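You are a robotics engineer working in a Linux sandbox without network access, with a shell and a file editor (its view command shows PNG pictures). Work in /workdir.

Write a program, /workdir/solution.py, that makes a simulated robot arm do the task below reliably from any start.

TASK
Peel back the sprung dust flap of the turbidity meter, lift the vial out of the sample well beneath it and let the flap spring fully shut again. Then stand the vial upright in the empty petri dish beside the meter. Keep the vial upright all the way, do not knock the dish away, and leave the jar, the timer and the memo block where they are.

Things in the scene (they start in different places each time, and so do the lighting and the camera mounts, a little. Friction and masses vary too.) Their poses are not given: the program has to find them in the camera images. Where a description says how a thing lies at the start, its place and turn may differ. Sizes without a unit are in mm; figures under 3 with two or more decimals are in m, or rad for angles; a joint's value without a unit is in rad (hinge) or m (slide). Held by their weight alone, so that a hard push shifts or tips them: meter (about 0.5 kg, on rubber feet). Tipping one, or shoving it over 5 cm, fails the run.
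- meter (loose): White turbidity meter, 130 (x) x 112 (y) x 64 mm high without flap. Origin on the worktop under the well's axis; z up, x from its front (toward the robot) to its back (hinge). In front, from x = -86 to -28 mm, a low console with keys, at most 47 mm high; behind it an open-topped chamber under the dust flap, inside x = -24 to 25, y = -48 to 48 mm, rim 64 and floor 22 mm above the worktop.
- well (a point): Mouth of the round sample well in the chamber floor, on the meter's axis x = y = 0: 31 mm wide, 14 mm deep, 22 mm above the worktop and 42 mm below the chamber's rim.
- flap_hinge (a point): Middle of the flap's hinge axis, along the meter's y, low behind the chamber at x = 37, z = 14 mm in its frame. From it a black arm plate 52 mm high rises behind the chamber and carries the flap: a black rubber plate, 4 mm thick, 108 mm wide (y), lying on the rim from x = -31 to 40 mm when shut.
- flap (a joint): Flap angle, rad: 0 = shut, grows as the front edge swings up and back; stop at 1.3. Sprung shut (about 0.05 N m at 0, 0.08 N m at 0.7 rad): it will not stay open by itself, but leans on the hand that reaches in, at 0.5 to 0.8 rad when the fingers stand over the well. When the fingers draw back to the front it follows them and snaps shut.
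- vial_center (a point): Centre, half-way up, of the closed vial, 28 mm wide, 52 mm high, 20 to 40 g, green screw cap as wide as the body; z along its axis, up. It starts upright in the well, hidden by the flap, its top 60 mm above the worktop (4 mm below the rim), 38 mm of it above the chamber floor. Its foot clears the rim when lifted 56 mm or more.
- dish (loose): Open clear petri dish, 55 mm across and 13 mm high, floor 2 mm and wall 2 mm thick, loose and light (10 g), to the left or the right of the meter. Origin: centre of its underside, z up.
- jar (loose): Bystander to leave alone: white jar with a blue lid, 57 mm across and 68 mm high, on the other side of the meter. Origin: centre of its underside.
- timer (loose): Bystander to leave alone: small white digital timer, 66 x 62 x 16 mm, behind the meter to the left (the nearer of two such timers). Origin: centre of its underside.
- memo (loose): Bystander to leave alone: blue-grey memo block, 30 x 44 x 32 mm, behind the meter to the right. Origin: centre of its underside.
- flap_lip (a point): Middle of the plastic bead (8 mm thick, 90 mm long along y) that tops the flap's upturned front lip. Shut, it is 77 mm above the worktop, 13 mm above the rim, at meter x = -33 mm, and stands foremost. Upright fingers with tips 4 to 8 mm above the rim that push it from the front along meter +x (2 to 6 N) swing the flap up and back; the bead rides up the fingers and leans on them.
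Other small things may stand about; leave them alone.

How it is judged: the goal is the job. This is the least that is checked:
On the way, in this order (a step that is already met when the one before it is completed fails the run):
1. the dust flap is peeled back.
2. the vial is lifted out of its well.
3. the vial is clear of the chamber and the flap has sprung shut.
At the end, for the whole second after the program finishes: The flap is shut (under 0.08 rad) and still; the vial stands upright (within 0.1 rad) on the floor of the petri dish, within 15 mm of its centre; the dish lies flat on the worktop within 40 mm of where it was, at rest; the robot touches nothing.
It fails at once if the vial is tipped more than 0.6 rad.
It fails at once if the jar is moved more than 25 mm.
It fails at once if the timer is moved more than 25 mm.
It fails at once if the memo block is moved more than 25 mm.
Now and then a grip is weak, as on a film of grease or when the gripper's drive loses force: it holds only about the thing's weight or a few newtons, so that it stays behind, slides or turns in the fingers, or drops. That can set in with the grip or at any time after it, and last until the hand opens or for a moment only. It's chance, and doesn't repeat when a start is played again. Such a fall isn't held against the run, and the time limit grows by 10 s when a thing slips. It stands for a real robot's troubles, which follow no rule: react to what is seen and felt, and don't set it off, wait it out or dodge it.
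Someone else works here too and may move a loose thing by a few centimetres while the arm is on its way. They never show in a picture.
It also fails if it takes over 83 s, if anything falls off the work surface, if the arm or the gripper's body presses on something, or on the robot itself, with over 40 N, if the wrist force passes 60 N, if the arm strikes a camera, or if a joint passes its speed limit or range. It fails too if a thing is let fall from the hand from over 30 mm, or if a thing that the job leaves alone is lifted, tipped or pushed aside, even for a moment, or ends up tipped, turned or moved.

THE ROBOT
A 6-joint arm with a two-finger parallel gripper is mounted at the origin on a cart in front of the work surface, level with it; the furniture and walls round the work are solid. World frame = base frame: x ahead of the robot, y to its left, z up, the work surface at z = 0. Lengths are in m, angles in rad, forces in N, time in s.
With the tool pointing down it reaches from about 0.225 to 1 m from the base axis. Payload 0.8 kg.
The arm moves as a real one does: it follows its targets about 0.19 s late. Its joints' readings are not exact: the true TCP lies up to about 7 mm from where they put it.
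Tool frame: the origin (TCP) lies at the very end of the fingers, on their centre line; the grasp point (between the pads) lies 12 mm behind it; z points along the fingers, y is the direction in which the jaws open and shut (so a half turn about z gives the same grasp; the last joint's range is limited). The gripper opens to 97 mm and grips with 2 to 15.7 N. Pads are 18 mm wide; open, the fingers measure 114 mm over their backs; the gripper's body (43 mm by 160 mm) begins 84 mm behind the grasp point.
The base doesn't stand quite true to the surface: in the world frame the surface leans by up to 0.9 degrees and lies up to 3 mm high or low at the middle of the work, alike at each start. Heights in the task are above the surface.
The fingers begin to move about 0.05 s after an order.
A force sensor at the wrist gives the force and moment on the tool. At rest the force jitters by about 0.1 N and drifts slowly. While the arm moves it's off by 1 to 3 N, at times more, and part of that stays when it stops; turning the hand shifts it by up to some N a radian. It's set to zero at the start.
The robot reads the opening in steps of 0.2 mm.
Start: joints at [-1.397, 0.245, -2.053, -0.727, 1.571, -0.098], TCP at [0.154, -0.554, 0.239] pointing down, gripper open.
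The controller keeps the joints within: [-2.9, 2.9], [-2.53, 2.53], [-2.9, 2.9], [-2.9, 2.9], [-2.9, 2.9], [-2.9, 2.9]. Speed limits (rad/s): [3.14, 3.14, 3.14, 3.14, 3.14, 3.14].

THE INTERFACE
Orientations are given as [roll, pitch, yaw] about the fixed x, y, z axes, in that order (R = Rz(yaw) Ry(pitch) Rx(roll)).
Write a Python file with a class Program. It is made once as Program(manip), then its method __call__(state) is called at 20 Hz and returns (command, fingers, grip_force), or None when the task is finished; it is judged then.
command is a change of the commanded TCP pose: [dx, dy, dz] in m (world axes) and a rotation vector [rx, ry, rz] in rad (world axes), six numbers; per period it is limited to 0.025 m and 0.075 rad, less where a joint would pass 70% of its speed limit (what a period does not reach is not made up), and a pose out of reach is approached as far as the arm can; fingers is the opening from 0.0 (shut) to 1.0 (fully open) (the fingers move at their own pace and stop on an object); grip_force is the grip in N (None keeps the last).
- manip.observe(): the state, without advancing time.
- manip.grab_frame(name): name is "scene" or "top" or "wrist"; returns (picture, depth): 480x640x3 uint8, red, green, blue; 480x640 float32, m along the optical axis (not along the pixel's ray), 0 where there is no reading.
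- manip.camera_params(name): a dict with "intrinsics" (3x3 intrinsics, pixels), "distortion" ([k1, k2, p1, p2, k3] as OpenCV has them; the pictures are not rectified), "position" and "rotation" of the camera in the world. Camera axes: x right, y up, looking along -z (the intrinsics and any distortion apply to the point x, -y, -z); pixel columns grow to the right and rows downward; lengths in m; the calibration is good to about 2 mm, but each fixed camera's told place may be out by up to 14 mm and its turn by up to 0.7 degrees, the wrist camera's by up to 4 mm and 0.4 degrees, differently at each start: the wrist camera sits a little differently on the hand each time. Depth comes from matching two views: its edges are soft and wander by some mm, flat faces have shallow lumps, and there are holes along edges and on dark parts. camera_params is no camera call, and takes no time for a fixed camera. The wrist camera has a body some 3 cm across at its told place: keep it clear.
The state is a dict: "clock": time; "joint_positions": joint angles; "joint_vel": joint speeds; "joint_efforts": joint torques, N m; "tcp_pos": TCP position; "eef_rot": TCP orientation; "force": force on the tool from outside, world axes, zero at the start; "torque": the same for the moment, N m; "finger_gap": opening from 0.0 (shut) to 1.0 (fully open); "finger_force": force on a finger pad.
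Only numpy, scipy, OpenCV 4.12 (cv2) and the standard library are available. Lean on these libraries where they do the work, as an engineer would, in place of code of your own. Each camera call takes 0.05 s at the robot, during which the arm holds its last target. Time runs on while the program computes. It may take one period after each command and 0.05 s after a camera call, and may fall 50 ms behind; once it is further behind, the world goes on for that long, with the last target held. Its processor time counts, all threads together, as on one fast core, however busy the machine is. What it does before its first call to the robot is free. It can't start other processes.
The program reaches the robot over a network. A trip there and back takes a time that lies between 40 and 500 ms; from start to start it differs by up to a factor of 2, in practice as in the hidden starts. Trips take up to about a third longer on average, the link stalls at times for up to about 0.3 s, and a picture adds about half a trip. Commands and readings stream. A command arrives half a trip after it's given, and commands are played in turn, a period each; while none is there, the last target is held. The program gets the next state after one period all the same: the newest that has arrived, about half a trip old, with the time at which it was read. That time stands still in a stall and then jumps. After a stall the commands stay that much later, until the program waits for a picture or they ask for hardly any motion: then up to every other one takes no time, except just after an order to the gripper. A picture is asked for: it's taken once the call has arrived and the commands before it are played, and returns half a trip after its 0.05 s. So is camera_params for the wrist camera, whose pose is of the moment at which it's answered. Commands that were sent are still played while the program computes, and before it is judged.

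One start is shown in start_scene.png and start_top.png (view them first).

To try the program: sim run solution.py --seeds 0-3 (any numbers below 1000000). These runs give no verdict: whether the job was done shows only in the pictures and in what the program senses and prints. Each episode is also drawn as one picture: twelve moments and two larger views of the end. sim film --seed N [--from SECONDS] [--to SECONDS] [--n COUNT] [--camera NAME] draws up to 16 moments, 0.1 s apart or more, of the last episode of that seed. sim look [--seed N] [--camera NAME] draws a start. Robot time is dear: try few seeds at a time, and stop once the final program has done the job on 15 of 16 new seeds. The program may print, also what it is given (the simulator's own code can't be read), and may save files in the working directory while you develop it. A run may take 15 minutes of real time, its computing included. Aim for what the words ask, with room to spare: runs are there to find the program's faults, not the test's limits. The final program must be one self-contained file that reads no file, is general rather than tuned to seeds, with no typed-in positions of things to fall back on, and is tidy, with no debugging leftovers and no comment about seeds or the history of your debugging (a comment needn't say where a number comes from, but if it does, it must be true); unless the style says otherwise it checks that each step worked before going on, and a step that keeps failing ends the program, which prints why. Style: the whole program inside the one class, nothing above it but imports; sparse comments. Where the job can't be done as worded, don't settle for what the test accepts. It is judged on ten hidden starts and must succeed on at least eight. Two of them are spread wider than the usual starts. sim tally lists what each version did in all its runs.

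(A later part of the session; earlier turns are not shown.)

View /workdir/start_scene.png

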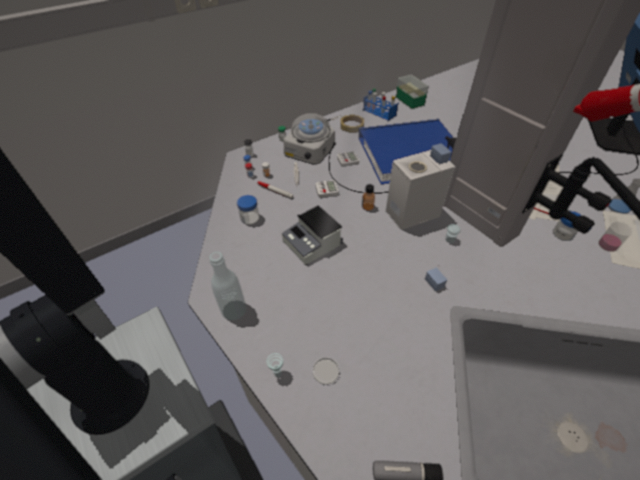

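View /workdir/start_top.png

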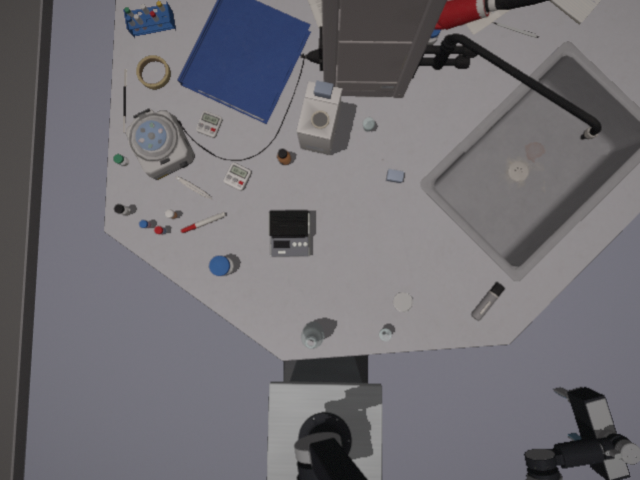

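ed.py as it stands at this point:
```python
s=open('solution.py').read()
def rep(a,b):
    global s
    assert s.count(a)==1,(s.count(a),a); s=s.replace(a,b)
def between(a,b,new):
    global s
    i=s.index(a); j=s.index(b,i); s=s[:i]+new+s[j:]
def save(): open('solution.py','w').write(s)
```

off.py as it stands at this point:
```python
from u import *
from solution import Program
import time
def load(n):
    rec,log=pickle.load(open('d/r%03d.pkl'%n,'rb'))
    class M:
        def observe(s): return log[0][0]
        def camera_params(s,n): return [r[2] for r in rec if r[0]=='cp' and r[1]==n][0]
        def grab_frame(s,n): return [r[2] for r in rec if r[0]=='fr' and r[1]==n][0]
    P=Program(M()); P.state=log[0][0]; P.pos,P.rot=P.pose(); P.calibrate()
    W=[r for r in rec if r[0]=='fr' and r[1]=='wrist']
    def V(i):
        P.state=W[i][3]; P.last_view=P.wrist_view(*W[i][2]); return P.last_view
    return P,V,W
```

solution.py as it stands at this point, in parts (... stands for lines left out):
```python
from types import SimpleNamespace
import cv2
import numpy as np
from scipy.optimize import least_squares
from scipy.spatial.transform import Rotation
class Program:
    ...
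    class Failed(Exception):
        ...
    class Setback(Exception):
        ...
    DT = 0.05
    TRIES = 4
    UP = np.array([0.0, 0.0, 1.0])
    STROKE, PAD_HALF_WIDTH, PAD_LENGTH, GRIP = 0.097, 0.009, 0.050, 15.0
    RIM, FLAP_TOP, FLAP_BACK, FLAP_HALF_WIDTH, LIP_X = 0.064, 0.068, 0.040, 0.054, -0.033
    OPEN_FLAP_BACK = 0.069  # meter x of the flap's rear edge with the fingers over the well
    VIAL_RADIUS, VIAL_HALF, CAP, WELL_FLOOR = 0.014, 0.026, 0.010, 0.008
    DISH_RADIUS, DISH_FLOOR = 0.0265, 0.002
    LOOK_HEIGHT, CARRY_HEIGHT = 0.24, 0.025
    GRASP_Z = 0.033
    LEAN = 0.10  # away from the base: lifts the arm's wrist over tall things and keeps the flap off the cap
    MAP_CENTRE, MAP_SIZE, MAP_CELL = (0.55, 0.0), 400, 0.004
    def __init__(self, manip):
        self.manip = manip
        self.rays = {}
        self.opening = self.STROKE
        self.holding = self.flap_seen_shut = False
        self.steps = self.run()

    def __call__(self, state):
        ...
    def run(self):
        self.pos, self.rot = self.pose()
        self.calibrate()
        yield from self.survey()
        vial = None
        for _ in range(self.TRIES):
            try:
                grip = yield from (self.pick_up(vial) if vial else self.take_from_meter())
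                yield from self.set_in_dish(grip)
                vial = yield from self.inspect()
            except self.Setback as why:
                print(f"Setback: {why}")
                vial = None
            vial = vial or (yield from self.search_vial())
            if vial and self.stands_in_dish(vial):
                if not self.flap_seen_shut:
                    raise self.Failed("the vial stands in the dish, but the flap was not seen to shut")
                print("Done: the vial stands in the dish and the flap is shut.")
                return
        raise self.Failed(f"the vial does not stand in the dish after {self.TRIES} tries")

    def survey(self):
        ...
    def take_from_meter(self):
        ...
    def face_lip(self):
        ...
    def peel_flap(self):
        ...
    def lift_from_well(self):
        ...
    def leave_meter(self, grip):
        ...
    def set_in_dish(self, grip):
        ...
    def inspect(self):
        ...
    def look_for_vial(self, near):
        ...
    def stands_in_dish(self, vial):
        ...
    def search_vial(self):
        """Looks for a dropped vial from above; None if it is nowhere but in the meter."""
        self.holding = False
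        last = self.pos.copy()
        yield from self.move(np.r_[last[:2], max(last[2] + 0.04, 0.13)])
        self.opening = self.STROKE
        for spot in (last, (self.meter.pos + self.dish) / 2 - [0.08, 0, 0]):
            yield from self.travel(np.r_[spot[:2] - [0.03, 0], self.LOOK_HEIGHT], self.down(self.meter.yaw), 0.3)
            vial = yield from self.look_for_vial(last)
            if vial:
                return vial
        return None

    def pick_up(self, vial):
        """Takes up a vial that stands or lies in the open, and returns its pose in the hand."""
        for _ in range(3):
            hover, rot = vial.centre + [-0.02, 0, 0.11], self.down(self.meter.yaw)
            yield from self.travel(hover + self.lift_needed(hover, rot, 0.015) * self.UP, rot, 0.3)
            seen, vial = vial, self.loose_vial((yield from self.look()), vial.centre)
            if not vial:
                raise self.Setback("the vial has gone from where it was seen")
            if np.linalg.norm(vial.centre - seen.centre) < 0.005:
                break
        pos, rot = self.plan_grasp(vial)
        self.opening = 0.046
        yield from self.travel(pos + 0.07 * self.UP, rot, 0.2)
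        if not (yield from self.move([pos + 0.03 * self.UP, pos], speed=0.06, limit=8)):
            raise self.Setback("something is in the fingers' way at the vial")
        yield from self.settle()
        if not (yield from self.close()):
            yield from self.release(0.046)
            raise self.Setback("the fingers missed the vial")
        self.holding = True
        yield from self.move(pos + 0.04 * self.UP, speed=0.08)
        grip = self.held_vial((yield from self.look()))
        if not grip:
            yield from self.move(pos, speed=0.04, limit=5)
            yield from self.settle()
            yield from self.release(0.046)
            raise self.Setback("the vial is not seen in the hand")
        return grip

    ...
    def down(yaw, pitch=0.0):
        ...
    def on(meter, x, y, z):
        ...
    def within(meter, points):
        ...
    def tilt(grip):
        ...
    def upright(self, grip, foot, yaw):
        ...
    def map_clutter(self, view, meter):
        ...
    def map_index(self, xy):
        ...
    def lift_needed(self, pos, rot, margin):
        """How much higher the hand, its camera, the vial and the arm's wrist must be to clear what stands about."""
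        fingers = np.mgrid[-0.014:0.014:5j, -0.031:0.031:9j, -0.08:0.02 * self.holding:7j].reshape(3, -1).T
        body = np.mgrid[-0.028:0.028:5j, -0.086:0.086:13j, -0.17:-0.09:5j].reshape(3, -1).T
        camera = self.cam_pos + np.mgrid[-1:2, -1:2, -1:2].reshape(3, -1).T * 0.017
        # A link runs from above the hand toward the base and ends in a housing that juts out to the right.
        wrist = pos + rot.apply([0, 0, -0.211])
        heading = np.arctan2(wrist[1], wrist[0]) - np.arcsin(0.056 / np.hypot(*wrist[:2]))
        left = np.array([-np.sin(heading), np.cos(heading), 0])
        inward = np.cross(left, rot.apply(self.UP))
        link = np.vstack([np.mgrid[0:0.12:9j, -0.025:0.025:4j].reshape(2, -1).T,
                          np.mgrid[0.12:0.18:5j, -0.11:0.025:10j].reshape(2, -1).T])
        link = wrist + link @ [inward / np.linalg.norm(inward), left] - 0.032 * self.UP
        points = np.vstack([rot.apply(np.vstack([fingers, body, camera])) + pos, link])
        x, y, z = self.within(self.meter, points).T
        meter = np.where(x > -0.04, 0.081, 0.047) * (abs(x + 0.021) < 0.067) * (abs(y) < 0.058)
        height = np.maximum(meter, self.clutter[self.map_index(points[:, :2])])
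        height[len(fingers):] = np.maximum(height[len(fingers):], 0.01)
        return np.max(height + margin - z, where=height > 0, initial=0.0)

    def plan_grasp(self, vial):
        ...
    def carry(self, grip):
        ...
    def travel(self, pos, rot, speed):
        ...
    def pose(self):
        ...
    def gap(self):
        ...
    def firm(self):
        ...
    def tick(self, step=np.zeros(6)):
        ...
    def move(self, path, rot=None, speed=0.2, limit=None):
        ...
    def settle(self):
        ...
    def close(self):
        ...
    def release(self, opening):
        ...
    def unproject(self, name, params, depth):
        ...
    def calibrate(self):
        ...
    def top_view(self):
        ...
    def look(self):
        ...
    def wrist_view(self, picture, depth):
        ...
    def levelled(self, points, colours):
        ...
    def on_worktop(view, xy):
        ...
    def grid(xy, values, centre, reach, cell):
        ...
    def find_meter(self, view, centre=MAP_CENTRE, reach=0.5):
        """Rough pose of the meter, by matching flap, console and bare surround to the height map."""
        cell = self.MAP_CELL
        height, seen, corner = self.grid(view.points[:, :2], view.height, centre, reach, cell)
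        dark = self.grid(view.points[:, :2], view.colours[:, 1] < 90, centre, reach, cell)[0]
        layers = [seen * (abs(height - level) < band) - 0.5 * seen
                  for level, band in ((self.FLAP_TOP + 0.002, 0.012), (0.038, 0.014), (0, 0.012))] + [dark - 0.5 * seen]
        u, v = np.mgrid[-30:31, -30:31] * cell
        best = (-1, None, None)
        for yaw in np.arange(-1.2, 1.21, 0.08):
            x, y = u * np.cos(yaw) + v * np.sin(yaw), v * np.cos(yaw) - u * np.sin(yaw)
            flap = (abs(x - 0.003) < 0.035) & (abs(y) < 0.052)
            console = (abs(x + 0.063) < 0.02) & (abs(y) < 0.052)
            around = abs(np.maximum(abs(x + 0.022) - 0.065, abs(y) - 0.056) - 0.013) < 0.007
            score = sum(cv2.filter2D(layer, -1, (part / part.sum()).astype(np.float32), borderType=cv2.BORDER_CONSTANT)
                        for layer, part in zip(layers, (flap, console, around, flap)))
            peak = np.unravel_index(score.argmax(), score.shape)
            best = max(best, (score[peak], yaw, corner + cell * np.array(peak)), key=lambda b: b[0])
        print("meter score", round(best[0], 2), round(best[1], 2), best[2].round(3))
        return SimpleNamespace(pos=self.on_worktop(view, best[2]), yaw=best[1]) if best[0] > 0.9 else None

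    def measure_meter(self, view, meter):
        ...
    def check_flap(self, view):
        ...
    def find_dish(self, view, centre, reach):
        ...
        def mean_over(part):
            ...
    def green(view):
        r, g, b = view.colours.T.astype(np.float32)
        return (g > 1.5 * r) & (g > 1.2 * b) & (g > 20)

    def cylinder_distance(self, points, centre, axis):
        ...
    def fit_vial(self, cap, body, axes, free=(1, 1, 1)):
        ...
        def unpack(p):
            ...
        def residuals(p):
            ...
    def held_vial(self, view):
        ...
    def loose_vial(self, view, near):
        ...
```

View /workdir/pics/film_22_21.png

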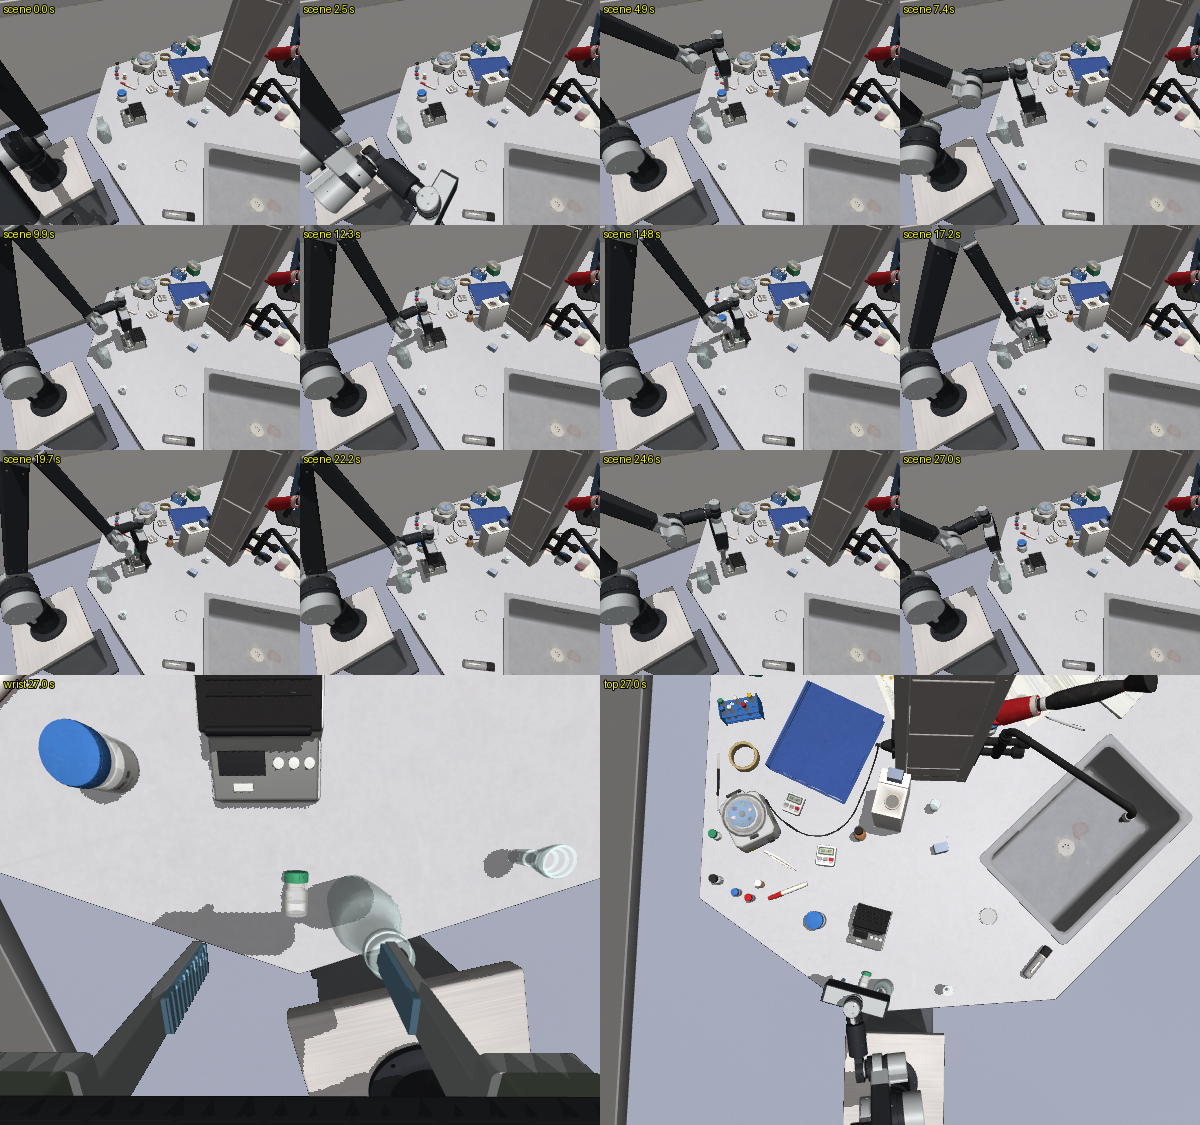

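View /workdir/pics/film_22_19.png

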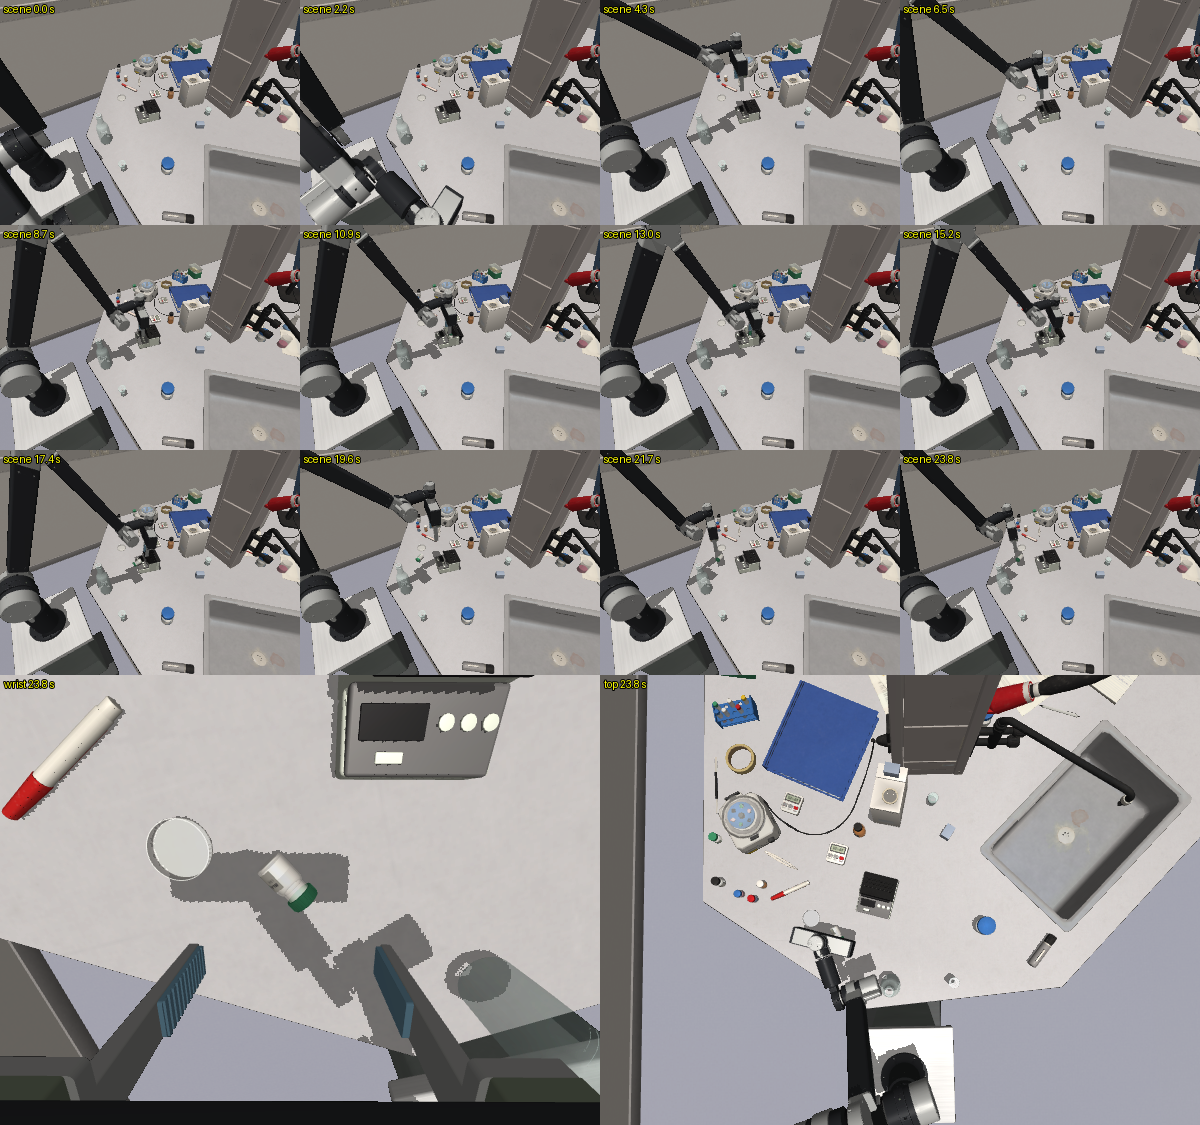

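```bash
cd /workdir; cat > e6.py <<'E'
from ed import *
import ed,re
rep("        fingers = np.mgrid[-0.014:0.014:5j, -0.031:0.031:9j,","        span = max(self.opening, self.gap(), 0.046) / 2 + 0.009\n        fingers = np.mgrid[-0.014:0.014:5j, -span:span:9j,")
rep("        self.opening = self.STROKE\n        for spot","        self.opening = 0.046\n        for spot")
rep("        self.opening = 0.046\n        yield from self.travel(pos + 0.07","        yield from self.travel(pos + 0.07")
rep("view.colours[:, 1] < 90,","view.colours[:, 1] < 0.65 * np.median(view.colours[::23, 1]),")
rep("(g > 1.5 * r) & (g > 1.2 * b)","(g > 1.4 * r) & (g > 1.15 * b)")
ed.s=re.sub(r'\n +print\("(result|carry|  lift|cal|meter score|  meter fit|flap|dish score|  vial)".*','',ed.s)
rep('''                print("Done: the vial stands in the dish and the flap is shut.")''','''                off = np.hypot(*(vial.centre - self.dish)[:2])
                print(f"Done: the flap is shut and the vial stands {1000 * off:.0f} mm from the middle of the dish.")''')
save()
E
python3 e6.py; cat > a8.py <<'E'
from off import *
for n in range(1,18):
    P,V,W=load(n); m=P.find_meter(P.top_view())
    for i in range(5,len(W)):
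        v=V(i); k=(np.hypot(v.tool[:,0],v.tool[:,1])<.008)&(abs(v.tool[:,2]+.029)<.006)
        if k.sum()>100:
            c=v.colours[k].astype(float); print(n,m is not None,np.median(c,0),np.percentile(c[:,1]/np.maximum(c[:,0],1),5).round(2),np.percentile(c[:,1]/c[:,2],5).round(2),P.held_vial(v) is not None); break
E
python3 a8.py; cat solution.py; awk 'length>125' solution.py | wc -l
```

```text
1 True [25. 67. 46.] 2.19 1.36 True
2 True [27. 64. 45.] 2.0 1.33 True
3 True [27. 67. 44.] 2.11 1.42 True
4 True [22. 58. 40.] 2.07 1.34 True
5 True [14. 43. 28.] 2.0 1.3 True
6 True [28. 71. 46.] 2.21 1.43 True
7 True [33. 81. 57.] 2.28 1.37 True
8 True [26. 68. 43.] 2.12 1.45 True
9 True [31. 67. 48.] 1.86 1.3 True
10 True [31. 86. 60.] 2.34 1.35 True
11 True [32. 68. 50.] 1.85 1.27 True
12 True [ 57. 133.  93.] 2.18 1.4 True
13 True [28. 72. 46.] 2.2 1.46 True
14 True [29. 67. 47.] 1.97 1.33 True
15 True [26. 53. 39.] 1.7 1.24 True
16 True [35. 69. 52.] 1.89 1.3 True
17 True [24. 62. 41.] 2.1 1.38 True
from types import SimpleNamespace

import cv2
import numpy as np
from scipy.optimize import least_squares
from scipy.spatial.transform import Rotation


class Program:
    """Takes the vial from under the meter's flap and stands it in the petri dish."""

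    class Failed(Exception):
        """The job cannot go on."""

    class Setback(Exception):
        """A step went wrong; the vial has to be found and taken again."""

    DT = 0.05
    TRIES = 4
    UP = np.array([0.0, 0.0, 1.0])
    STROKE, PAD_HALF_WIDTH, PAD_LENGTH, GRIP = 0.097, 0.009, 0.050, 15.0
    RIM, FLAP_TOP, FLAP_BACK, FLAP_HALF_WIDTH, LIP_X = 0.064, 0.068, 0.040, 0.054, -0.033
    OPEN_FLAP_BACK = 0.069  # meter x of the flap's rear edge with the fingers over the well
    VIAL_RADIUS, VIAL_HALF, CAP, WELL_FLOOR = 0.014, 0.026, 0.010, 0.008
    DISH_RADIUS, DISH_FLOOR = 0.0265, 0.002
    LOOK_HEIGHT, CARRY_HEIGHT = 0.24, 0.025
    GRASP_Z = 0.033
    LEAN = 0.10  # away from the base: lifts the arm's wrist over tall things and keeps the flap off the cap
    MAP_CENTRE, MAP_SIZE, MAP_CELL = (0.55, 0.0), 400, 0.004

    def __init__(self, manip):
        self.manip = manip
        self.rays = {}
        self.opening = self.STROKE
        self.holding = self.flap_seen_shut = False
        self.steps = self.run()

    def __call__(self, state):
        self.state = state
        try:
            step = next(self.steps, None)
        except self.Failed as why:
            print(f"Stopped: {why}")
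            return None
        return None if step is None else (step, self.opening / self.STROKE, self.GRIP)

    # The job. Each step is a generator that yields one motion command per period.

    def run(self):
        self.pos, self.rot = self.pose()
        self.calibrate()
        yield from self.survey()
        vial = None
        for _ in range(self.TRIES):
            try:
                grip = yield from (self.pick_up(vial) if vial else self.take_from_meter())
                yield from self.set_in_dish(grip)
                vial = yield from self.inspect()
            except self.Setback as why:
                print(f"Setback: {why}")
                vial = None
            vial = vial or (yield from self.search_vial())
            if vial and self.stands_in_dish(vial):
                if not self.flap_seen_shut:
                    raise self.Failed("the vial stands in the dish, but the flap was not seen to shut")
                off = np.hypot(*(vial.centre - self.dish)[:2])
                print(f"Done: the flap is shut and the vial stands {1000 * off:.0f} mm from the middle of the dish.")
                return
        raise self.Failed(f"the vial does not stand in the dish after {self.TRIES} tries")

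    def survey(self):
        for _ in range(3):
            overview = self.top_view()
            rough = self.find_meter(overview)
            if rough:
                break
        else:
            raise self.Failed("the meter is not in the top camera's picture")
        self.meter = self.dish = None
        for x, y in ((-0.06, 0), (-0.1, -0.2), (-0.1, 0.2), (-0.18, 0)):
            yield from self.move(self.on(rough, x, y, self.LOOK_HEIGHT), self.down(rough.yaw), 0.4)
            view = yield from self.look()
            self.meter = self.meter or self.find_meter(view)
            self.dish = self.find_dish(view, rough.pos, 0.55)
            if self.meter and self.dish is not None:
                self.map_clutter(overview, rough)
                return
        raise self.Failed(f"the wrist camera does not find the {'dish' if self.meter else 'meter'}")

    def take_from_meter(self):
        self.opening = 0.052
        yield from self.face_lip()
        yield from self.peel_flap()
        grip = yield from self.lift_from_well()
        return (yield from self.leave_meter(grip))

    def face_lip(self):
        """Brings the fingertips in front of the lip, following the meter if it has been moved."""
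        for _ in range(self.TRIES):
            yield from self.travel(self.on(self.meter, -0.058, 0, 0.10), self.down(self.meter.yaw), 0.2)
            view = yield from self.look()
            rough = self.find_meter(view, self.meter.pos, 0.2)
            meter = self.measure_meter(view, rough) if rough else None
            self.meter = meter or rough or self.meter
            if not meter:
                continue
            yield from self.move(self.on(meter, -0.058, 0, 0.10), self.down(meter.yaw))
            yield from self.move(self.on(meter, -0.058, 0, 0.068), speed=0.08, limit=8)
            again = self.measure_meter((yield from self.look()), meter)
            if again and np.linalg.norm(again.pos - meter.pos) < 0.004:
                self.meter = again
                return
            yield from self.move(self.pos + 0.032 * self.UP)
        raise self.Failed("the shut flap cannot be measured")

    def peel_flap(self):
        # The fingers rise with the bead, so that friction does not add to the push on the meter.
        arc = [self.on(self.meter, x, 0, z) for x, z in ((-0.048, 0.067), (-0.033, 0.080), (-0.02, 0.085), (0, 0.085))]
        self.flap_seen_shut = False
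        free = yield from self.move(arc, self.down(self.meter.yaw), 0.055, limit=10)
        view = yield from self.look()
        x, y, _ = self.within(self.meter, view.points).T
        flap = (abs(x - 0.05) < 0.045) & (abs(y) < 0.08) & (abs(view.height - 0.083) < 0.033)
        if not free or np.sum(view.height[flap] > 0.088) < 1500:
            raise self.Setback("the flap did not open")
        rear_edge, middle = np.percentile(x[flap], 99), np.percentile(y[flap], [1, 99]).mean()
        if abs(rear_edge - self.OPEN_FLAP_BACK) > 0.003 or abs(middle) > 0.005:
            raise self.Setback("the meter has shifted")

    def lift_from_well(self):
        """Returns the vial's pose in the hand, once it is firmly held above the chamber's rim."""
        well = self.on(self.meter, 0, 0, self.GRASP_Z)
        rise = self.RIM - self.WELL_FLOOR + 0.010
        expected = self.meter.pos[2] + self.WELL_FLOOR + self.VIAL_HALF + rise
        speed = 0.07
        for attempt in range(self.TRIES):
            if not (yield from self.move(well, self.down(self.meter.yaw, self.LEAN), speed, limit=8)):
                raise self.Setback("something is in the fingers' way in the chamber")
            yield from self.settle()
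            if (yield from self.close()):
                yield from self.move(well + rise * self.UP, speed=0.07)
                grip = self.held_vial((yield from self.look()))
                slid = expected - (self.pos + self.rot.apply(grip.centre))[2] if grip else 0.02
                # A vial that has turned in the fingers would not go back into the well.
                if grip and ((slid < 0.006 and self.firm()) or abs(self.tilt(grip) - self.LEAN) > 0.08 or attempt > 1):
                    self.holding = True
                    return grip
                if self.gap() > 0.018:
                    yield from self.move(well + slid * self.UP, speed=0.045, limit=8)
                    yield from self.settle()
            print("Setback: the vial is not firmly held")
            yield from self.release(0.058)
            if self.pos[2] > self.meter.pos[2] + 0.087:
                # Straight down from here the fingertips would land on the flap's front edge.
                yield from self.move(self.on(self.meter, -0.02, 0, 0.083), speed=0.06)
                yield from self.move([self.on(self.meter, 0, 0, z) for z in (0.083, 0.07)], speed=0.06)
            speed = 0.01 / (self.trip + 0.2)
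        raise self.Failed("the vial cannot be lifted out of its well")

    def leave_meter(self, grip):
        """Draws the vial out to the front, which lets the flap shut, and lowers it beside the meter."""
        meter = self.meter
        side = 0.095 * np.sign(self.within(meter, self.dish)[1])
        over = self.RIM + 0.010
        pos, rot = self.upright(grip, self.on(meter, 0, 0, over), meter.yaw)
        if (rot * self.rot.inv()).magnitude() > 0.03 or pos[2] > self.pos[2] + 0.003:
            yield from self.move(pos, rot, 0.05)
        beside = self.on(meter, -0.064, side, 0)
        low = max(self.CARRY_HEIGHT, self.lift_needed(*self.upright(grip, beside, meter.yaw), 0.012))
        feet = [self.on(meter, -0.064, 0, over), beside + over * self.UP]
        yield from self.move(self.upright(grip, feet[0], meter.yaw)[0], speed=0.09)
        yield from self.move([self.upright(grip, foot, meter.yaw)[0] for foot in (feet[1], beside + low * self.UP)], speed=0.16)
        for _ in range(3):
            view = yield from self.look()
            if self.check_flap(view):
                return self.held_vial(view) or grip
        raise self.Failed("the flap does not spring shut")

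    def set_in_dish(self, grip):
        for _ in range(self.TRIES):
            yield from self.carry(grip)
            view = yield from self.look()
            grip = self.held_vial(view) or grip
            dish = self.find_dish(view, self.dish, 0.08)
            if dish is None:
                yield from self.move(self.pos + 0.08 * self.UP)
                dish = self.find_dish((yield from self.look()), self.dish, 0.15)
            if dish is not None:
                moved, self.dish = np.linalg.norm(dish - self.dish), dish
                if moved < 0.015:
                    break
        else:
            raise self.Failed("the dish is not found under the vial")
        floor, rot = self.upright(grip, self.dish + self.DISH_FLOOR * self.UP, self.rot.as_euler("xyz")[2])
        if self.pos[2] > floor[2] + 0.04:
            yield from self.move(floor + 0.025 * self.UP, rot, 0.1)
            yield from self.settle()
        unloaded = self.state["force"][2]
        yield from self.move([floor + 0.018 * self.UP, floor + 0.001 * self.UP], rot, 0.04, limit=6)
        yield from self.settle()
        if self.state["force"][2] < unloaded + 1.5:
            yield from self.move(floor - 0.0015 * self.UP, speed=0.005, limit=1.5)
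            yield from self.settle()
        yield from self.release(0.046)

    def inspect(self):
        """Backs off, and returns the vial as it is seen to stand."""
        yield from self.move(self.pos + 0.07 * self.UP, speed=0.15)
        yield from self.travel(self.dish + 0.12 * self.UP, self.down(self.rot.as_euler("xyz")[2]), 0.2)
        return (yield from self.look_for_vial(self.dish))

    def look_for_vial(self, near):
        """Also brings what is known of the dish and the flap up to date."""
        view = yield from self.look()
        dish = self.find_dish(view, self.dish, 0.06)
        self.dish = self.dish if dish is None else dish
        self.check_flap(view)
        return self.loose_vial(view, near)

    def stands_in_dish(self, vial):
        off = vial.centre - self.VIAL_HALF * vial.axis - self.dish - self.DISH_FLOOR * self.UP
        return vial.axis[2] > np.cos(0.1) and np.hypot(*off[:2]) < 0.011 and abs(off[2]) < 0.004

    def search_vial(self):
        """Looks for a dropped vial from above; None if it is nowhere but in the meter."""
        self.holding = False
        last = self.pos.copy()
        yield from self.move(np.r_[last[:2], max(last[2] + 0.04, 0.13)])
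        self.opening = 0.046
        for spot in (last, (self.meter.pos + self.dish) / 2 - [0.08, 0, 0]):
            yield from self.travel(np.r_[spot[:2] - [0.03, 0], self.LOOK_HEIGHT], self.down(self.meter.yaw), 0.3)
            vial = yield from self.look_for_vial(last)
            if vial:
                return vial
        return None

    def pick_up(self, vial):
        """Takes up a vial that stands or lies in the open, and returns its pose in the hand."""
        for _ in range(3):
            hover, rot = vial.centre + [-0.02, 0, 0.11], self.down(self.meter.yaw)
            yield from self.travel(hover + self.lift_needed(hover, rot, 0.015) * self.UP, rot, 0.3)
            seen, vial = vial, self.loose_vial((yield from self.look()), vial.centre)
            if not vial:
                raise self.Setback("the vial has gone from where it was seen")
            if np.linalg.norm(vial.centre - seen.centre) < 0.005:
                break
        pos, rot = self.plan_grasp(vial)
        yield from self.travel(pos + 0.07 * self.UP, rot, 0.2)
        if not (yield from self.move([pos + 0.03 * self.UP, pos], speed=0.06, limit=8)):
            raise self.Setback("something is in the fingers' way at the vial")
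        yield from self.settle()
        if not (yield from self.close()):
            yield from self.release(0.046)
            raise self.Setback("the fingers missed the vial")
        self.holding = True
        yield from self.move(pos + 0.04 * self.UP, speed=0.08)
        grip = self.held_vial((yield from self.look()))
        if not grip:
            yield from self.move(pos, speed=0.04, limit=5)
            yield from self.settle()
            yield from self.release(0.046)
            raise self.Setback("the vial is not seen in the hand")
        return grip

    # Planning

    @staticmethod
    def down(yaw, pitch=0.0):
        return Rotation.from_euler("xyz", [np.pi, pitch, yaw])

    @staticmethod
    def on(meter, x, y, z):
        return meter.pos + Rotation.from_euler("z", meter.yaw).apply([x, y, z])

    @staticmethod
    def within(meter, points):
        return Rotation.from_euler("z", -meter.yaw).apply(points - meter.pos)

    @staticmethod
    def tilt(grip):
        return np.arctan2(-grip.axis[0], -grip.axis[2])

    def upright(self, grip, foot, yaw):
        """The hand's pose that holds the vial upright with its foot at the given place."""
        tilt = self.tilt(grip)
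        rot = self.down(yaw, tilt if abs(tilt - self.LEAN) > 0.07 else self.LEAN)
        return foot + self.VIAL_HALF * self.UP - rot.apply(grip.centre), rot

    def map_clutter(self, view, meter):
        """Keeps the top camera's heights of all but the meter, shifted to agree with the wrist camera."""
        x, y, _ = self.within(meter, view.points).T
        keep = (view.height > 0.016) & ((abs(x + 0.021) > 0.08) | (abs(y) > 0.07))
        xy = view.points[keep, :2] + np.clip(self.meter.pos - meter.pos, -0.025, 0.025)[:2]
        heights = np.zeros((self.MAP_SIZE, self.MAP_SIZE), np.float32)
        np.maximum.at(heights, self.map_index(xy), view.height[keep] + 0.009)  # the top camera reads thin things low
< truncated lines 313-401 >
...long[-1]))
        t = np.linspace(0, 1, int(duration / self.DT) + 2)
        shares = t * t * (3 - 2 * t)
        points = np.column_stack([np.interp(shares * along[-1], along, column) for column in path.T])
        steps = np.c_[np.diff(points, axis=0), np.outer(np.diff(shares), turn)]
        force = np.array(self.state["force"])
        for step in steps:
            yield from self.tick(step)
            if limit and np.linalg.norm(self.state["force"] - force) > limit:
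                yield from self.move(self.pose()[0], speed=0.15)
                return False
        return True

    def settle(self):
        """Waits until the readings show that the arm has come to rest where it was sent."""
        earliest = self.state["clock"] + self.trip + 0.1
        while self.state["clock"] < earliest + 1.5:
            yield from self.tick()
            still = np.abs(self.state["joint_vel"]).max() < 0.01
            if self.state["clock"] > earliest and still and np.linalg.norm(self.pose()[0] - self.pos) < 0.004:
                return

    def close(self):
        self.opening = 0.0
        deadline, held = self.state["clock"] + self.trip + 1.3, 0
        while self.state["clock"] < deadline and held < 3:
            yield from self.tick()
            held = held + 1 if self.firm() else 0
        return self.firm()

    def release(self, opening):
        self.holding, self.opening = False, opening
        deadline = self.state["clock"] + self.trip + 1.5
        while self.state["clock"] < deadline and abs(self.gap() - opening) > 0.003:
            yield from self.tick()

    # Cameras

    def unproject(self, name, params, depth):
        if name not in self.rays:
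            pixels = np.dstack(np.meshgrid(np.arange(640.0), np.arange(480.0))).reshape(-1, 1, 2)
            xy = cv2.undistortPoints(pixels, params["intrinsics"], np.asarray(params["distortion"])).reshape(480, 640, 2)
            self.rays[name] = np.dstack([xy[..., 0], -xy[..., 1], -np.ones((480, 640))]).astype(np.float32)
        return self.rays[name] * depth[..., None]

    def calibrate(self):
        """Times the link, and corrects the wrist camera's place on the hand from where it sees the open pads."""
        self.wrist = self.manip.camera_params("wrist")
        self.cam_rot = self.rot.inv() * Rotation.from_euler("xyz", self.wrist["rotation"])
        self.cam_pos = self.rot.inv().apply(self.wrist["position"] - self.pos)
        asked = self.manip.observe()["clock"]
        depth = self.manip.grab_frame("wrist")[1]
        self.trip = np.clip((self.manip.observe()["clock"] - asked - self.DT) / 1.5, 0.05, 0.6)
        x, y, z = (self.cam_rot.apply(self.unproject("wrist", self.wrist, depth)[depth > 0]) + self.cam_pos).T
        finger = (z > -0.042) & (z < -0.012) & (abs(x) < 0.016) & (abs(y) < 0.065)
        face = finger & (abs(x) < 0.003)
        left, right = np.median(y[face & (y > 0)]), np.median(y[face & (y < 0)])
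        dy = (left + right) / 2
        outward = abs(y - dy) - (left - right) / 2
        dx = np.median(x[finger & (outward > 0.002) & (outward < 0.006)]) - self.PAD_HALF_WIDTH
        pad_end = (outward > 0.001) & (outward < 0.002) & (abs(x - dx) < 0.006) & (abs(z + self.PAD_LENGTH) < 0.008)
        error = np.array([dx, dy, np.median(z[pad_end]) + self.PAD_LENGTH])
        if not np.all(abs(error) < 0.008):
            raise self.Failed("the wrist camera does not see the pads where they should be")
        self.cam_pos -= error

    def top_view(self):
        params = self.manip.camera_params("top")
        picture, depth = self.manip.grab_frame("top")
        points = self.unproject("top", params, depth)[depth > 0]
        points = Rotation.from_euler("xyz", params["rotation"]).apply(points) + params["position"]
        return self.levelled(points, picture[depth > 0])

    def look(self):
        yield from self.settle()
        picture, depth = self.manip.grab_frame("wrist")
        self.state = self.manip.observe()
        return self.wrist_view(picture, depth)

    def wrist_view(self, picture, depth):
        """What the wrist camera sees, less the gripper itself."""
        pos, rot = self.pose()
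        tool = self.unproject("wrist", self.wrist, depth) @ self.cam_rot.as_matrix().T + self.cam_pos
        x, y, z = np.moveaxis(tool, 2, 0)
        hand = (abs(x) < 0.03) & (z < -0.07)
        hand |= (abs(x) < 0.012) & (z < 0.002) & (abs(abs(y) - self.gap() / 2 - 0.005) < 0.0075)
        keep = (depth > 0) & (cv2.dilate(hand.astype(np.uint8), np.ones((5, 5))) == 0)
        view = self.levelled(tool[keep] @ rot.as_matrix().T + pos, picture[keep])
        view.tool = tool[keep]
        return view

    def levelled(self, points, colours):
        """A point cloud with each point's height above the worktop fitted in it."""
        sample = points[::23]
        sample = sample[(abs(sample[:, 2]) < 0.035) & (sample[:, 0] > 0.25) & (np.hypot(*sample[:, :2].T) < 0.9)]
        if len(sample) < 200:
            raise self.Failed("the worktop is not in view")
        basis = np.c_[sample[:, :2], np.ones(len(sample))]
        plane = np.array([0, 0, np.median(sample[:, 2])])
        for band in (0.012, 0.006, 0.003, 0.002):
            flat = abs(sample[:, 2] - basis @ plane) < band
            plane = np.linalg.lstsq(basis[flat], sample[flat, 2], rcond=None)[0]
        height = points[:, 2] - points[:, :2] @ plane[:2] - plane[2]
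        return SimpleNamespace(points=points, colours=colours, height=height, plane=plane)

    @staticmethod
    def on_worktop(view, xy):
        return np.array([xy[0], xy[1], view.plane @ [xy[0], xy[1], 1]])

    @staticmethod
    def grid(xy, values, centre, reach, cell):
        """Mean value per cell (row = x, column = y), which cells were seen, and the place of cell (0, 0)."""
        n = 2 * int(reach / cell) + 1
        corner = np.asarray(centre[:2]) - n // 2 * cell
        row, column = np.rint((xy - corner) / cell).astype(int).T
        inside = (row >= 0) & (row < n) & (column >= 0) & (column < n)
        flat = (row * n + column)[inside]
        count = np.bincount(flat, minlength=n * n).reshape(n, n)
        total = np.bincount(flat, values[inside], n * n).reshape(n, n)
        return (total / np.maximum(count, 1)).astype(np.float32), (count > 0).astype(np.float32), corner

    # Finding things

    def find_meter(self, view, centre=MAP_CENTRE, reach=0.5):
        """Rough pose of the meter, by matching flap, console and bare surround to the height map."""
        cell = self.MAP_CELL
        height, seen, corner = self.grid(view.points[:, :2], view.height, centre, reach, cell)
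        dark = self.grid(view.points[:, :2], view.colours[:, 1] < 0.65 * np.median(view.colours[::23, 1]), centre, reach, cell)[0]
        layers = [seen * (abs(height - level) < band) - 0.5 * seen
                  for level, band in ((self.FLAP_TOP + 0.002, 0.012), (0.038, 0.014), (0, 0.012))] + [dark - 0.5 * seen]
        u, v = np.mgrid[-30:31, -30:31] * cell
        best = (-1, None, None)
        for yaw in np.arange(-1.2, 1.21, 0.08):
            x, y = u * np.cos(yaw) + v * np.sin(yaw), v * np.cos(yaw) - u * np.sin(yaw)
            flap = (abs(x - 0.003) < 0.035) & (abs(y) < 0.052)
            console = (abs(x + 0.063) < 0.02) & (abs(y) < 0.052)
            around = abs(np.maximum(abs(x + 0.022) - 0.065, abs(y) - 0.056) - 0.013) < 0.007
            score = sum(cv2.filter2D(layer, -1, (part / part.sum()).astype(np.float32), borderType=cv2.BORDER_CONSTANT)
                        for layer, part in zip(layers, (flap, console, around, flap)))
            peak = np.unravel_index(score.argmax(), score.shape)
            best = max(best, (score[peak], yaw, corner + cell * np.array(peak)), key=lambda b: b[0])
        return SimpleNamespace(pos=self.on_worktop(view, best[2]), yaw=best[1]) if best[0] > 0.9 else None

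    def measure_meter(self, view, meter):
        """Exact pose from the shut flap's edges and bead; None if no shut flap lies near the given pose."""
        near = (abs(view.height - 0.074) < 0.011) & (np.hypot(*(view.points - meter.pos)[:, :2].T) < 0.085)
        points, height = view.points[near], view.height[near]
        plate, bead = abs(height - self.FLAP_TOP) < 0.003, height > 0.078
        rows = np.linspace(-0.032, 0.032, 9)
        for _ in range(3):
            x, y, _ = self.within(meter, points).T
            strips = [abs(y - row) < 0.004 for row in rows]
            strips = {row: s for row, s in zip(rows, strips) if (s & plate).sum() > 30 and (s & bead).sum() > 3}
            middle = plate & (abs(x - 0.008) < 0.02)
            if middle.sum() < 300 or len(strips) < 6:
                return None
            back = np.array([np.percentile(x[s & plate], 99.3) for s in strips.values()]) - self.FLAP_BACK
            lip = np.array([np.median(x[s & bead]) for s in strips.values()]) - self.LIP_X
            right, left = np.percentile(y[middle], [0.5, 99.5])
            slope, dx = np.polyfit(list(strips), (back + lip) / 2, 1)
            xy = self.on(meter, dx, (left + right) / 2, 0)
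            meter = SimpleNamespace(pos=self.on_worktop(view, xy), yaw=meter.yaw - np.arctan(slope))
        fits = abs(np.mean(back - lip)) < 0.005 and abs(left - right - 2 * self.FLAP_HALF_WIDTH) < 0.007
        return meter if fits else None

    def check_flap(self, view):
        top = view.height[(view.height > 0.06) & (np.hypot(*(view.points - self.meter.pos)[:, :2].T) < 0.075)]
        self.flap_seen_shut |= len(top) > 1000 and abs(np.median(top) - self.FLAP_TOP) < 0.0025
        return self.flap_seen_shut

    def find_dish(self, view, centre, reach):
        """Centre of the low ring of the dish's size within reach of centre, or None."""
        cell = 0.002
        keep = np.ones(len(view.height), bool)
        cap = self.green(view) & (np.hypot(*(view.points - centre)[:, :2].T) < 0.04)
        if cap.sum() > 50:
            keep = np.hypot(*(view.points[:, :2] - np.median(view.points[cap, :2], axis=0)).T) > 0.018
            keep &= view.height < 0.02
        xy, height = view.points[keep, :2], view.height[keep]
        raised, seen, corner = self.grid(xy, np.clip(abs(height) / 0.005, 0, 1), centre, reach + 0.04, cell)
        radius = np.hypot(*np.mgrid[-20:21, -20:21]) * cell

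        def mean_over(part):
            kernel = (part / part.sum()).astype(np.float32)
            share = cv2.filter2D(seen, -1, kernel, borderType=cv2.BORDER_CONSTANT)
            return cv2.filter2D(raised, -1, kernel, borderType=cv2.BORDER_CONSTANT) / np.maximum(share, 1e-3), share

        ring, ring_seen = mean_over(abs(radius - self.DISH_RADIUS) < 0.0015)
        inner, inner_seen = mean_over(radius < 0.022)
        outer, _ = mean_over(abs(radius - 0.036) < 0.003)
        score = (ring - np.maximum(inner, outer)) * (ring_seen > 0.4) * (inner_seen > 0.12)
        peak = np.unravel_index(score.argmax(), score.shape)
        guess = corner + cell * np.array(peak)
        wall = xy[(abs(np.hypot(*(xy - guess).T) - self.DISH_RADIUS) < 0.006) & (height > 0.004) & (height < 0.016)]
        if score[peak] < 0.33 or len(wall) < 30:
            return None
        fit = least_squares(lambda c: np.hypot(*(wall - c).T) - self.DISH_RADIUS, guess, loss="soft_l1", f_scale=0.001)
        return self.on_worktop(view, fit.x)

    @staticmethod
    def green(view):
        r, g, b = view.colours.T.astype(np.float32)
        return (g > 1.4 * r) & (g > 1.15 * b) & (g > 20)

    def cylinder_distance(self, points, centre, axis):
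        along = (points - centre) @ axis
        side = np.linalg.norm(points - centre - np.outer(along, axis), axis=1) - self.VIAL_RADIUS
        end = abs(along) - self.VIAL_HALF
        return np.minimum(np.maximum(side, end), 0) + np.hypot(np.maximum(side, 0), np.maximum(end, 0))

    def fit_vial(self, cap, body, axes, free=(1, 1, 1)):
        """Fits the vial to its green and its other points, from each of some guesses at its axis."""
        cap, body = cap[::len(cap) // 150 + 1], body[::len(body) // 200 + 1]
        points = np.vstack([cap, body])
        is_cap = np.arange(len(points)) < len(cap)

        def unpack(p):
            return p[:3] * free, p[3:] * free / np.linalg.norm(p[3:] * free)

        def residuals(p):
            centre, axis = unpack(p)
            under_cap = self.VIAL_HALF - self.CAP - (points - centre) @ axis
            misplaced = np.maximum(np.where(is_cap, under_cap, -under_cap) - 0.001, 0)
            neck = np.interp(under_cap, [0, 0.002, 0.008, 0.013], [0, 0.002, 0.003, 0])
            return np.r_[self.cylinder_distance(points, centre, axis) + neck, misplaced, 0.01 * (p[3:] @ p[3:] - 1)]

        starts = [np.r_[np.median(cap, axis=0) - 0.022 * axis - 0.004 * axes[0], axis] for axis in axes]
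        fits = [least_squares(residuals, start, loss="cauchy", f_scale=0.0015, x_scale=[0.03] * 3 + [1] * 3, max_nfev=25)
                for start in starts]
        centre, axis = unpack(min(fits, key=lambda fit: fit.cost).x)
        share = np.mean(abs(self.cylinder_distance(cap, centre, axis)) < 0.002)
        return SimpleNamespace(centre=centre, axis=axis) if share > 0.6 else None

    def held_vial(self, view):
        """The vial's centre and axis in the tool frame; None if it is not between the pads."""
        x, y, z = view.tool.T
        between = (abs(y) < 0.008) & (np.hypot(x, z) < 0.06) & (view.height > 0.015)
        green = self.green(view)
        cap = view.tool[between & green]
        if self.gap() < 0.018 or len(cap) < 60:
            return None
        body = between & ~green & (view.colours[:, 1] > 0.8 * np.median(view.colours[between & green, 1]))
        body &= np.linalg.norm(view.tool - np.median(cap, axis=0), axis=1) < 0.05
        axes = [np.array([np.sin(a), 0, -np.cos(a)]) for a in (0, 0.8, -0.8)]
        return self.fit_vial(cap, view.tool[body], axes, free=(1, 0, 1))

    def loose_vial(self, view, near):
        """The centre and axis of the green-capped vial closest to a place, or None."""
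        green = self.green(view)
        distance = np.hypot(*(view.points - near)[:, :2].T)
        candidates = np.flatnonzero(green & (distance < 0.3) & (view.height > 0.003) & (view.height < 0.11))
        while len(candidates) > 40:
            seed = view.points[candidates[distance[candidates].argmin()]]
            together = np.linalg.norm(view.points[candidates] - seed, axis=1) < 0.035
            cap, candidates = view.points[candidates[together]], candidates[~together]
            if len(cap) < 40:
                continue
            middle = np.median(cap, axis=0)
            body = view.points[~green & (view.height > 0.015) & (np.linalg.norm(view.points - middle, axis=1) < 0.05)]
            axes = [self.UP] + [np.array([np.cos(a), np.sin(a), 0]) for a in np.arange(6) * np.pi / 3]
            vial = self.fit_vial(cap, body, axes)
            if vial:
                return vial
        return None
5
```

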